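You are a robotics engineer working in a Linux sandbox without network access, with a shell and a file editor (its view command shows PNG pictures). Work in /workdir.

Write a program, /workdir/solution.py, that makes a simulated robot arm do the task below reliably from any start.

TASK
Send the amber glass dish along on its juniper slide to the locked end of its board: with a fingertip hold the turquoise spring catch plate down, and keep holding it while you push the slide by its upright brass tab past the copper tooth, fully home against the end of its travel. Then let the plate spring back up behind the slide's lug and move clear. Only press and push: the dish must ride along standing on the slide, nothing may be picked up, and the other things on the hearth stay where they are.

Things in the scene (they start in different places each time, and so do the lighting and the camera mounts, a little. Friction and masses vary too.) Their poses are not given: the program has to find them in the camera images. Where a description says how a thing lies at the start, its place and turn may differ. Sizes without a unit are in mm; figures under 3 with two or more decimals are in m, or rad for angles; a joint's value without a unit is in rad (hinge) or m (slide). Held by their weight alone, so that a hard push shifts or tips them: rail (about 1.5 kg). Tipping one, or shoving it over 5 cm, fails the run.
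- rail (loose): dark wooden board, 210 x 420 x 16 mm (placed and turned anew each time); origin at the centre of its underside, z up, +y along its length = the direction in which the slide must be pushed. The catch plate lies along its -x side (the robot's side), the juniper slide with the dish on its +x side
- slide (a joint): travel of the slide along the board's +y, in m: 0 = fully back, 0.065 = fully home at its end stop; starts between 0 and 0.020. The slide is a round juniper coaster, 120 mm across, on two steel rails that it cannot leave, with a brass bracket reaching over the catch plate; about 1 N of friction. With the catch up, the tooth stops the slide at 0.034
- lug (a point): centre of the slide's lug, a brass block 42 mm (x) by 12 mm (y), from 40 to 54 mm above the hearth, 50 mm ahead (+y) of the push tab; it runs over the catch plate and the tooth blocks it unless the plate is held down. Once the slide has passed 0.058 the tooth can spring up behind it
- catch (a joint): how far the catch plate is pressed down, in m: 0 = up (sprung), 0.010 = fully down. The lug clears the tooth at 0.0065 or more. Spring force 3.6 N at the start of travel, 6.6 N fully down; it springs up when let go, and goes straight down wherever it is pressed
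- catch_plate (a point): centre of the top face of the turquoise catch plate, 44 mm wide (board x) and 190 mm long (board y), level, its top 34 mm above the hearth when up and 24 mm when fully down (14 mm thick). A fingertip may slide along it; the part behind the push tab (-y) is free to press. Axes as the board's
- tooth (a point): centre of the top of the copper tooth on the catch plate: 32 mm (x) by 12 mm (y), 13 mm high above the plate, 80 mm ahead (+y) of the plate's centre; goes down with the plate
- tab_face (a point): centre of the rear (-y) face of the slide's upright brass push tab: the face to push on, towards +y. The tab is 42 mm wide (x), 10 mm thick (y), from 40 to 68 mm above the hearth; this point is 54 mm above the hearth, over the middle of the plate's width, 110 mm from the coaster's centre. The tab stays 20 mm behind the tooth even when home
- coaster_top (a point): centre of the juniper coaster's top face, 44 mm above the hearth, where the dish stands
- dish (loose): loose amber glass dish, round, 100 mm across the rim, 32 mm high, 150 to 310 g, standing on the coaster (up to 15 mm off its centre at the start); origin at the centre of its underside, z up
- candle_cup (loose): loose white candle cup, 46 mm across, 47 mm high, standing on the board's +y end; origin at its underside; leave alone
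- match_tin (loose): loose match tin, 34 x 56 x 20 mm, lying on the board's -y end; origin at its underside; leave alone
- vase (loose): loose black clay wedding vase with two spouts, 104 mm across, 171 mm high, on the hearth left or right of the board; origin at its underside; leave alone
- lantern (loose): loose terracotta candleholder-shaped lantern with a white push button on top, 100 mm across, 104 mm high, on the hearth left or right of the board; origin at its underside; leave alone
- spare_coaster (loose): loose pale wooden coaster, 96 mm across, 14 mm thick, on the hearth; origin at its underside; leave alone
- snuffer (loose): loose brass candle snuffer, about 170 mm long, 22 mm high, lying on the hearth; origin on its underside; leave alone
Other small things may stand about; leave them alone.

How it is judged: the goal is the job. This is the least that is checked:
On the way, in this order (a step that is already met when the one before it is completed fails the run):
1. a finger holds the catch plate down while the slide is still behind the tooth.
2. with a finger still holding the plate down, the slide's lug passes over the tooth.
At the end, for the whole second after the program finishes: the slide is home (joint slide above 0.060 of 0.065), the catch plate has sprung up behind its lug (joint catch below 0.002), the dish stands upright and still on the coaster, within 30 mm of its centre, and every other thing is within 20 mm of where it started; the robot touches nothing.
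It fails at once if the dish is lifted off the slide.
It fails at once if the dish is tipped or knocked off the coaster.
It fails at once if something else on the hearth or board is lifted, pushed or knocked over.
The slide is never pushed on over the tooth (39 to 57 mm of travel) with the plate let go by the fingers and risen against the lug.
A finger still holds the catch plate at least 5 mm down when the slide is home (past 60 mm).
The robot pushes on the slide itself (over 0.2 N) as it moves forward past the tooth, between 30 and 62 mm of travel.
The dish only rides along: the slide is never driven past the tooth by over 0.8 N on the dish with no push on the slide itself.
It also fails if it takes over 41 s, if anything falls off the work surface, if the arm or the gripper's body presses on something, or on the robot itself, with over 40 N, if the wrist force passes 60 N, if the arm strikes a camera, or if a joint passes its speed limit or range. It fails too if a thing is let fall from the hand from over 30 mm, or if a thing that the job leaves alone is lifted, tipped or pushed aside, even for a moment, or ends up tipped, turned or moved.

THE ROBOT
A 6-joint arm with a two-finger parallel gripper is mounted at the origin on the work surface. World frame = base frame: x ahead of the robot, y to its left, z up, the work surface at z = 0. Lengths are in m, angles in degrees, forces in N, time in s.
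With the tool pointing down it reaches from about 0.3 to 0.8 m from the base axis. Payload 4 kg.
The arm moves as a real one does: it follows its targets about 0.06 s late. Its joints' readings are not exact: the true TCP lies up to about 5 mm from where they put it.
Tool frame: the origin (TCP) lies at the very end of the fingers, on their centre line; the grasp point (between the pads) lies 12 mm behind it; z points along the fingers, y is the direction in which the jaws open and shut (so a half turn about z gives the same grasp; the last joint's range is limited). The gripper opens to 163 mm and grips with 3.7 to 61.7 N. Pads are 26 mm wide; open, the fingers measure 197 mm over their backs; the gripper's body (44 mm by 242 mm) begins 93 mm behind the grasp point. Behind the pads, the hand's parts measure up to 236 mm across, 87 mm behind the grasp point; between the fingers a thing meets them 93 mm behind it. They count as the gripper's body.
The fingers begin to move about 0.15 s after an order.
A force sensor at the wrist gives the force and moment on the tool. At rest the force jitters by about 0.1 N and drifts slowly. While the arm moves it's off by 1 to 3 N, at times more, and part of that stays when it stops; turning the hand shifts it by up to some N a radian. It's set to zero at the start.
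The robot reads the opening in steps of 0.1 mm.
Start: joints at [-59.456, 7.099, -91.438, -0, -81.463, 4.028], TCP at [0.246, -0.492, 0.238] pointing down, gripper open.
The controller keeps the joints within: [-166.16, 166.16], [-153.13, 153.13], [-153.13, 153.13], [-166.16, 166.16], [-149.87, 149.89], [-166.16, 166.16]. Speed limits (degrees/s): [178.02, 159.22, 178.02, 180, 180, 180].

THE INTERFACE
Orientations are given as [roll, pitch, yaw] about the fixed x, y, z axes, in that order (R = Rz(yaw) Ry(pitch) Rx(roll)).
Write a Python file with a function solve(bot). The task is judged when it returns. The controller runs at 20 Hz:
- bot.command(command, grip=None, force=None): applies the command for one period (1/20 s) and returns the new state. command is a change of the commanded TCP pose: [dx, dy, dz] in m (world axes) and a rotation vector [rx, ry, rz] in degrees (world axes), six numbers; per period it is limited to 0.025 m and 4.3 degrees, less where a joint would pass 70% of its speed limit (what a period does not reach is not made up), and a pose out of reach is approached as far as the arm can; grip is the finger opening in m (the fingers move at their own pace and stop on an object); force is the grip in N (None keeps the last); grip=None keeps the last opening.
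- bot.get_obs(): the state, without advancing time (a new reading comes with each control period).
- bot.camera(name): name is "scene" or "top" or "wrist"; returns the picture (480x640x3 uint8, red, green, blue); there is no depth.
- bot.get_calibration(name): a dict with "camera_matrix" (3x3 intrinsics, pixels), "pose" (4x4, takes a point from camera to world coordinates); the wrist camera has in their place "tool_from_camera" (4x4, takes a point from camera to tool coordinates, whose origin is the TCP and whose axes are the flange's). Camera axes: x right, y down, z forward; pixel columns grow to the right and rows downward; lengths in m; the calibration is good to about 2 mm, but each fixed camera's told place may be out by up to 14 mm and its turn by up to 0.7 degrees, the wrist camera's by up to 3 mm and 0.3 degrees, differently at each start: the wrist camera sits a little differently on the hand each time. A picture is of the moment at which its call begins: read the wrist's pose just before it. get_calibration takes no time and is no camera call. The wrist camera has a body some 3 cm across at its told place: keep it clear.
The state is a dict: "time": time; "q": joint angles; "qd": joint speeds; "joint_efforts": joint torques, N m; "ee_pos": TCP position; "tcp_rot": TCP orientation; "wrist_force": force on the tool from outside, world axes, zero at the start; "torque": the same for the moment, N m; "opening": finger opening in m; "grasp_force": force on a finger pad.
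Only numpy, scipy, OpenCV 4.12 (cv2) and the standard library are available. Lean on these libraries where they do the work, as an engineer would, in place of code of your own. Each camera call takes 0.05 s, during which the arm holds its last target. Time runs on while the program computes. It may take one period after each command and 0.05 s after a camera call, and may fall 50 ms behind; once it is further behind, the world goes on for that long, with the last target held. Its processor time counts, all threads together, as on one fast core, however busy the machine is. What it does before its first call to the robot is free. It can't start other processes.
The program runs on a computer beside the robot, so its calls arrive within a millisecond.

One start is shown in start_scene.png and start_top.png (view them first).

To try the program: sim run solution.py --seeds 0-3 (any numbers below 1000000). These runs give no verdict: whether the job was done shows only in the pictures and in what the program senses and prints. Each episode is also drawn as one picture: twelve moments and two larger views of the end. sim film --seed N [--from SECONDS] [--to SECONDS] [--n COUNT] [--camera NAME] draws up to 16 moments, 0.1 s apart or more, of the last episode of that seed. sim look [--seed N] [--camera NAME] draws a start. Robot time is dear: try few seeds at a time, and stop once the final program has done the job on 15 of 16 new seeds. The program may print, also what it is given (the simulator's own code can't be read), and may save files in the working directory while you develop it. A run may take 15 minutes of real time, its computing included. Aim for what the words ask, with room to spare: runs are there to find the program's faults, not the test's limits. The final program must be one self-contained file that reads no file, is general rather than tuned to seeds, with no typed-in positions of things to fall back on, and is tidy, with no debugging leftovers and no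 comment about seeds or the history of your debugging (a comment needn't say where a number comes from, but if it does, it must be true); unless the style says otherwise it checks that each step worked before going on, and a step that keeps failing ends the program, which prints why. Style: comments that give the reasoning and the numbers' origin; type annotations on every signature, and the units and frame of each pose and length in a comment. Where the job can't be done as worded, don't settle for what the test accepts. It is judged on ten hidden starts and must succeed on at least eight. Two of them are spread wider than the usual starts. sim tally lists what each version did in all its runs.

View /workdir/start_scene.png

View /workdir/start_top.png

```bash
cd /workdir; ls -la; sim --help; sim run --help; sim look --help; sim film --help; nproc; python3 -V
```

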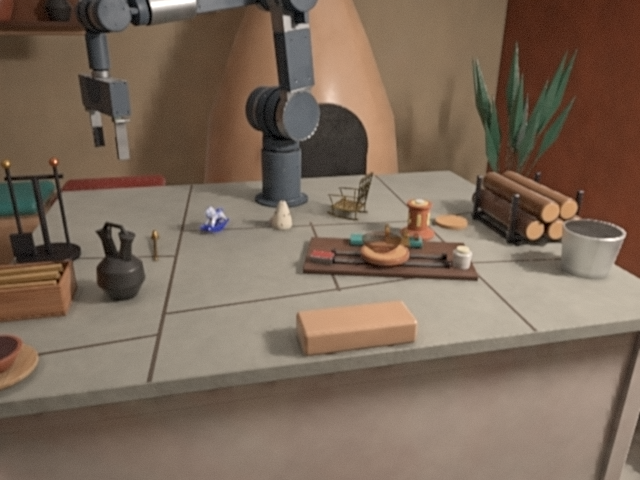

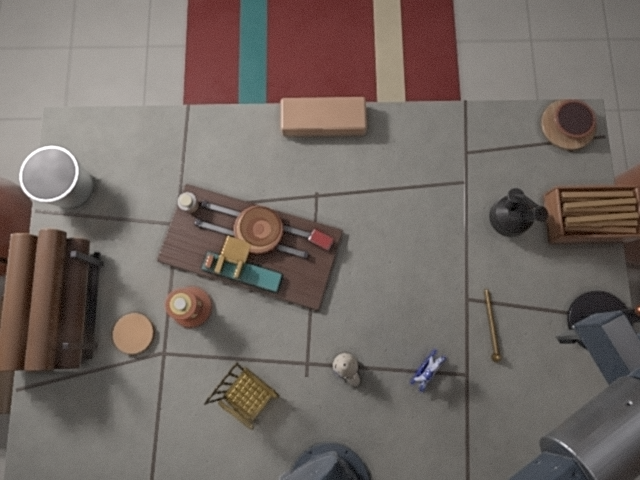

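```text
total 824
drwxr-xr-x  3 agent agent   4096 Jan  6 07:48 .
drwxr-xr-x 23 root  root    4096 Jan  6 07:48 ..
drwxr-xr-x  2 agent agent   4096 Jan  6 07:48 pics
-rw-r--r--  1 agent agent 402495 Jan  1  1970 start_scene.png
-rw-r--r--  1 agent agent 422108 Jan  1  1970 start_top.png
usage: sim [-h] {run,look,film,tally} ...

positional arguments:
  {run,look,film,tally}

options:
  -h, --help            show this help message and exit
usage: sim run [-h] [--seeds SEEDS] [--film] program

positional arguments:
  program

options:
  -h, --help     show this help message and exit
  --seeds SEEDS
  --film
usage: sim look [-h] [--seed SEED] [--camera CAMERA]

options:
  -h, --help       show this help message and exit
  --seed SEED
  --camera CAMERA
usage: sim film [-h] [--seed SEED] [--from START] [--to STOP] [--n N]
                [--camera CAMERA]

options:
  -h, --help       show this help message and exit
  --seed SEED
  --from START
  --to STOP
  --n N
  --camera CAMERA
4
Python 3.13.15
```

```bash
cd /workdir; python3 -c "
import cv2
a=cv2.imread('start_top.png')[170:330,140:360];b=cv2.imread('start_scene.png')[170:330,280:500]
import numpy as np
cv2.imwrite('z.png',np.vstack([cv2.resize(x,None,fx=4,fy=4,interpolation=cv2.INTER_CUBIC) for x in (a,b)]))"; for s in 1 2 3 4 5 6; do sim look --seed $s --camera top; done; ls pics; sim tally
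```

View /workdir/z.png

```text
picture: /workdir/pics/look_1.png
picture: /workdir/pics/look_2.png
picture: /workdir/pics/look_3.png
picture: /workdir/pics/look_4.png
picture: /workdir/pics/look_5.png
picture: /workdir/pics/look_6.png
look_1.png
look_2.png
look_3.png
look_4.png
look_5.png
look_6.png
no runs yet
```

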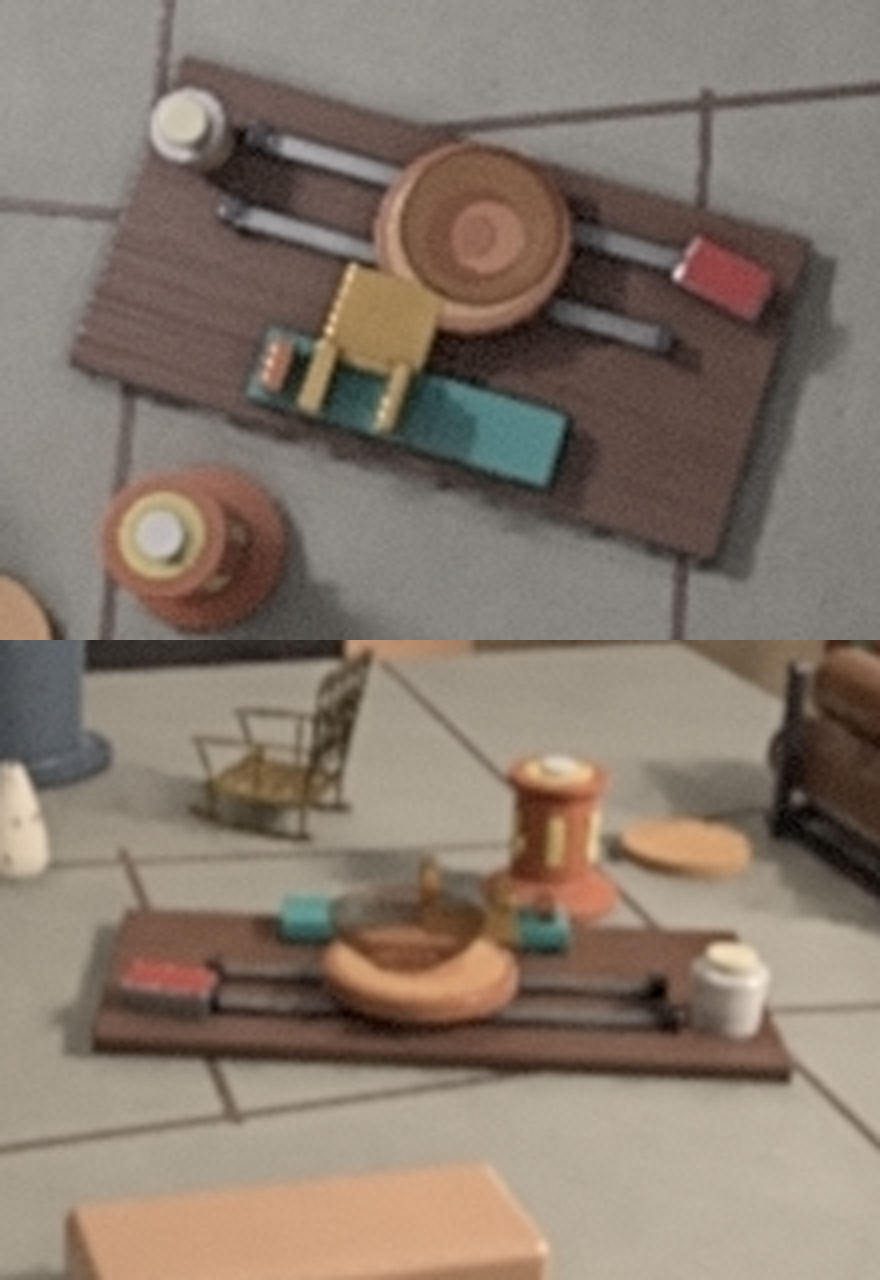

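```bash
cd /workdir; python3 -c "
import cv2, numpy as np
im=[cv2.imread(f'pics/look_{i}.png') for i in range(1,7)];print(im[0].shape)
im=[cv2.resize(i,(640,480)) for i in im]
cv2.imwrite('z.png',np.vstack([np.hstack(im[:3]),np.hstack(im[3:])]))"
```

View /workdir/z.png

```text
(480, 640, 3)
```

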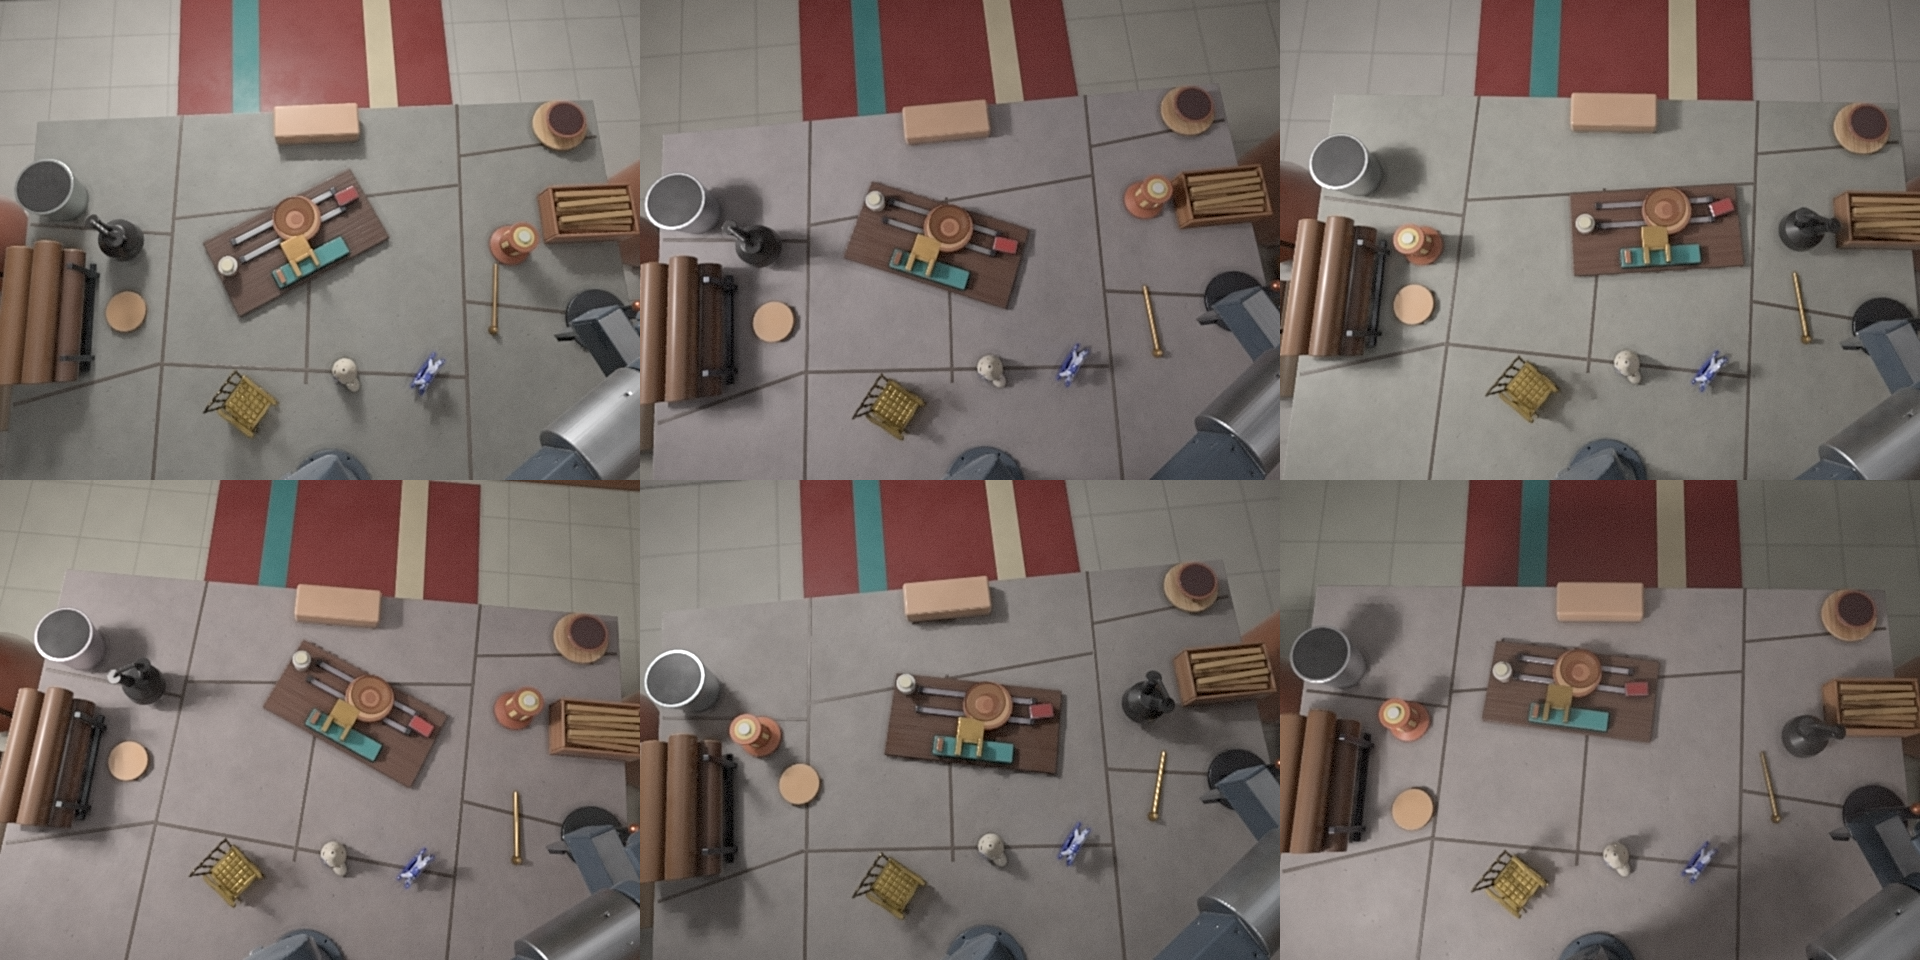

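```bash
cd /workdir; mkdir -p d; cat > ex.py <<'E'
import numpy as np, cv2, pickle
from scipy.spatial.transform import Rotation as Rot
def solve(bot):
    np.set_printoptions(precision=4,suppress=True)
    o=bot.get_obs(); print(o)
    cal={n:bot.get_calibration(n) for n in('top','scene','wrist')}; print(cal)
    rec=[]
    def snap(n):
        o=bot.get_obs(); rec.append((n,o,bot.camera(n)))
    for n in cal: snap(n)
    im=rec[0][2]; hsv=cv2.cvtColor(cv2.GaussianBlur(im,(3,3),0),cv2.COLOR_RGB2HSV)
    m=cv2.inRange(hsv,(75,70,40),(100,255,255)); m[:140]=0
    v,u=np.nonzero(m); K=np.array(cal['top']['camera_matrix']);T=np.array(cal['top']['pose'])
    d=(T[:3,:3]@np.linalg.inv(K)@np.stack([u,v,np.ones_like(u)])).T
    P=T[:3,3]+d*((0.034-T[2,3])/d[:,2])[:,None]
    c,sz,a=cv2.minAreaRect((P[:,:2]*1000).astype(np.float32)); print(c,sz,a)
    a=a if sz[0]<sz[1] else a-90
    c=np.array(c)/1000
    st=dict(p=np.array(o['ee_pos']),R=Rot.from_euler('xyz',o['tcp_rot'],degrees=True))
    def go(p,R,T):
        n=int(T*20);p0=st['p'];rv=(R*st['R'].inv()).as_rotvec(degrees=True);s0=0
        for i in range(1,n+1):
            t=i/n;s=t*t*(3-2*t)
            o=bot.command(np.r_[(p-p0)*(s-s0),rv*(s-s0)],grip=0.0);s0=s
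        st['p']=p;st['R']=R
        for i in range(8):o=bot.command(np.zeros(6))
        print(p,o['ee_pos'],o['tcp_rot'],o['q'],o['wrist_force'],o['opening'])
    y0=o['tcp_rot'][2]
    yaw=a+180*round((y0+60-a)/180)
    R=Rot.from_euler('xyz',[180,0,yaw],degrees=True)
    go(np.r_[c,0.25],R,3);snap('wrist');snap('scene')
    go(np.r_[c,0.16],R,1);snap('wrist')
    go(np.r_[c,0.09],R,1);snap('wrist');snap('scene')
    pickle.dump((cal,rec),open('d/ex.pk','wb'))
E
sim run ex.py --seeds 1; python3 -c "
import pickle,cv2,numpy as np
cal,rec=pickle.load(open('d/ex.pk','rb'))
im=[r[2][...,::-1] for r in rec[2:]]
cv2.imwrite('z.png',np.vstack([np.hstack(im[:3]),np.hstack(im[3:])]))"
```

View /workdir/z.png

```text
seed 1: ran (7.9 s)
  peaks (forces smoothed over 0.04 s; joint_speed as a share of its limit): {'wrist_N': 0.85, 'joint_speed': 0.21}
  printed:
    {'time': 0.0, 'q': array([-59.4558,   7.1248, -91.504 ,   0.0026, -81.4631,   4.0281]), 'qd': array([-0.0081,  0.0149, -0.0738, -0.0025,  0.0869,  0.0573]), 'joint_efforts': array([  0.0521, -28.6744,  23.5505,  -0.8919,   0.0544,   0.0473]), 'ee_pos': array([ 0.2453, -0.4917,  0.2377]), 'tcp_rot': array([179.9961,   0.0918, -63.4842]), 'wrist_force': array([0., 0., 0.]), 'torque': array([0.0052, 0.0035, 0.002 ]), 'grasp_force': 0.0, 'opening': 0.163308}
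    {'top': {'camera_matrix': array([[488.8079,   0.    , 321.3823],
           [  0.    , 488.8079, 244.6859],
           [  0.    ,   0.    ,   1.    ]]), 'pose': array([[-0.0394, -0.9751,  0.2183,  0.2967],
           [-0.9991,  0.0417,  0.0059,  0.0103],
           [-0.0149, -0.2179, -0.9759,  1.1968],
           [ 0.    ,  0.    ,  0.    ,  1.    ]])}, 'scene': {'camera_matrix': array([[534.6564,   0.    , 324.4855],
           [  0.    , 534.6564, 235.8668],
           [  0.    ,   0.    ,   1.    ]]), 'pose': array([[ 0.2475,  0.3805, -0.8911,  1.7364],
           [ 0.9688, -0.0853,  0.2326, -0.2949],
           [ 0.0125, -0.9208, -0.3897,  0.5647],
           [ 0.    ,  0.    ,  0.    ,  1.    ]])}, 'wrist': {'camera_matrix': array([[334.5691,   0.    , 324.2075],
           [  0.    , 334.5691, 245.1991],
           [  0.    ,   0.    ,   1.    ]]), 'tool_from_camera': array([[-0.0011, -0.9666, -0.2564,  0.0751],
           [ 1.    , -0.0011, -0.    , -0.0106],
           [-0.0002, -0.2564,  0.9666, -0.1754],
           [ 0.    ,  0.    ,  0.    ,  1.    ]])}}
    (518.1428833007812, 33.827064514160156) (44.467735290527344, 157.35751342773438) 25.203012466430664
    [0.5181 0.0338 0.25  ] [0.5183 0.0334 0.2506] [179.9821  -0.0664  25.2281] [  7.9449   1.9522 -95.4993   0.0027 -82.4798 -17.2835] [0.6596 3.0626 0.0529] 0.000496
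    [0.5181 0.0338 0.16  ] [0.5179 0.0335 0.16  ] [-179.9675   -0.0019   25.2179] [   7.9446    5.1358 -102.6251    0.0331  -72.247   -17.2834] [0.4203 2.9553 0.1387] 0.000496
    [0.5181 0.0338 0.09  ] [0.518  0.0335 0.0901] [-179.9748   -0.0182   25.2206] [   7.9449    9.3685 -106.4501    0.0327  -64.1715  -17.29  ] [ 0.2132  2.9383 -0.0087] 0.000496
seed 1 drawn, picture: /workdir/pics/film_1_1.png
1 run
```

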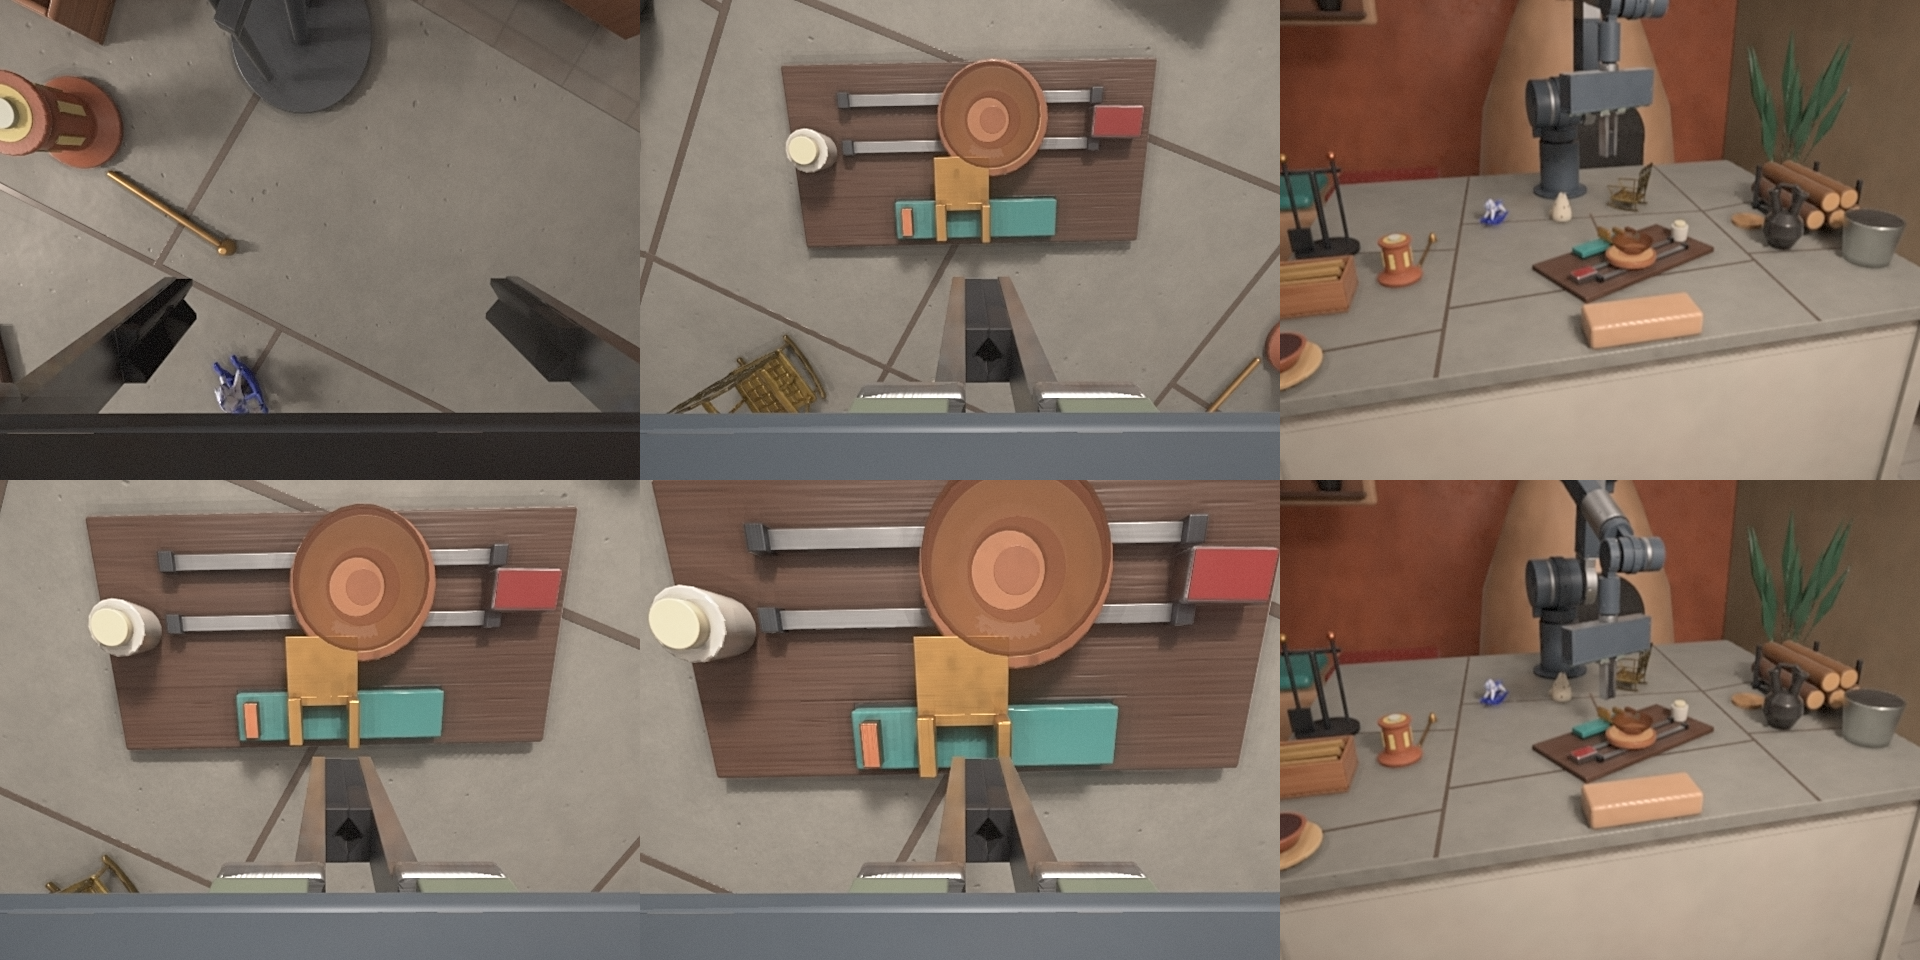

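```bash
cd /workdir; cat > r.py <<'E'
import pickle,cv2,numpy as np
from scipy.spatial.transform import Rotation as Rot
cal,rec=pickle.load(open('d/ex.pk','rb'))
out=[]
a=np.radians(25.2);c=np.array([.5181,.0338]);ex=np.array([np.cos(a),np.sin(a)]);ey=np.array([-ex[1],ex[0]])
for i in(0,3,5,6):
    n,o,im=rec[i];K=cal[n]['camera_matrix']
    if n=='wrist':
        T=np.eye(4);T[:3,:3]=Rot.from_euler('xyz',o['tcp_rot'],degrees=True).as_matrix();T[:3,3]=o['ee_pos'];T=T@cal[n]['tool_from_camera']
    else:T=cal[n]['pose']
    s=.00025
    A=np.zeros((4,3));A[:2,0]=ey*s;A[:2,1]=ex*s;A[:2,2]=c-ey*.15-ex*.04;A[2,2]=.034;A[3,2]=1
    H=K@(np.linalg.inv(T)@A)[:3]
    w=cv2.warpPerspective(im,H,(1200,360),flags=cv2.WARP_INVERSE_MAP|cv2.INTER_CUBIC)
    hsv=cv2.cvtColor(w,cv2.COLOR_RGB2HSV);print(n,hsv[160,350],hsv[160,700],hsv[160,960],hsv[300,700],hsv[300,300])
    out.append(w[...,::-1])
cv2.imwrite('z.png',np.vstack(out))
E
python3 r.py
```

View /workdir/z.png

```text
top [ 89  90 153] [ 88  84 130] [  9  94 174] [ 17 124 185] [ 11  46 110]
wrist [ 85  87 146] [ 82  63 117] [ 79  43 124] [ 16 142 179] [11 76 90]
wrist [ 85  91 154] [ 82  68 131] [ 77  43 119] [ 16 142 185] [12 71 90]
wrist [ 85  92 158] [ 84  76 124] [ 73  37 110] [ 16 144 188] [13 76 81]
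```

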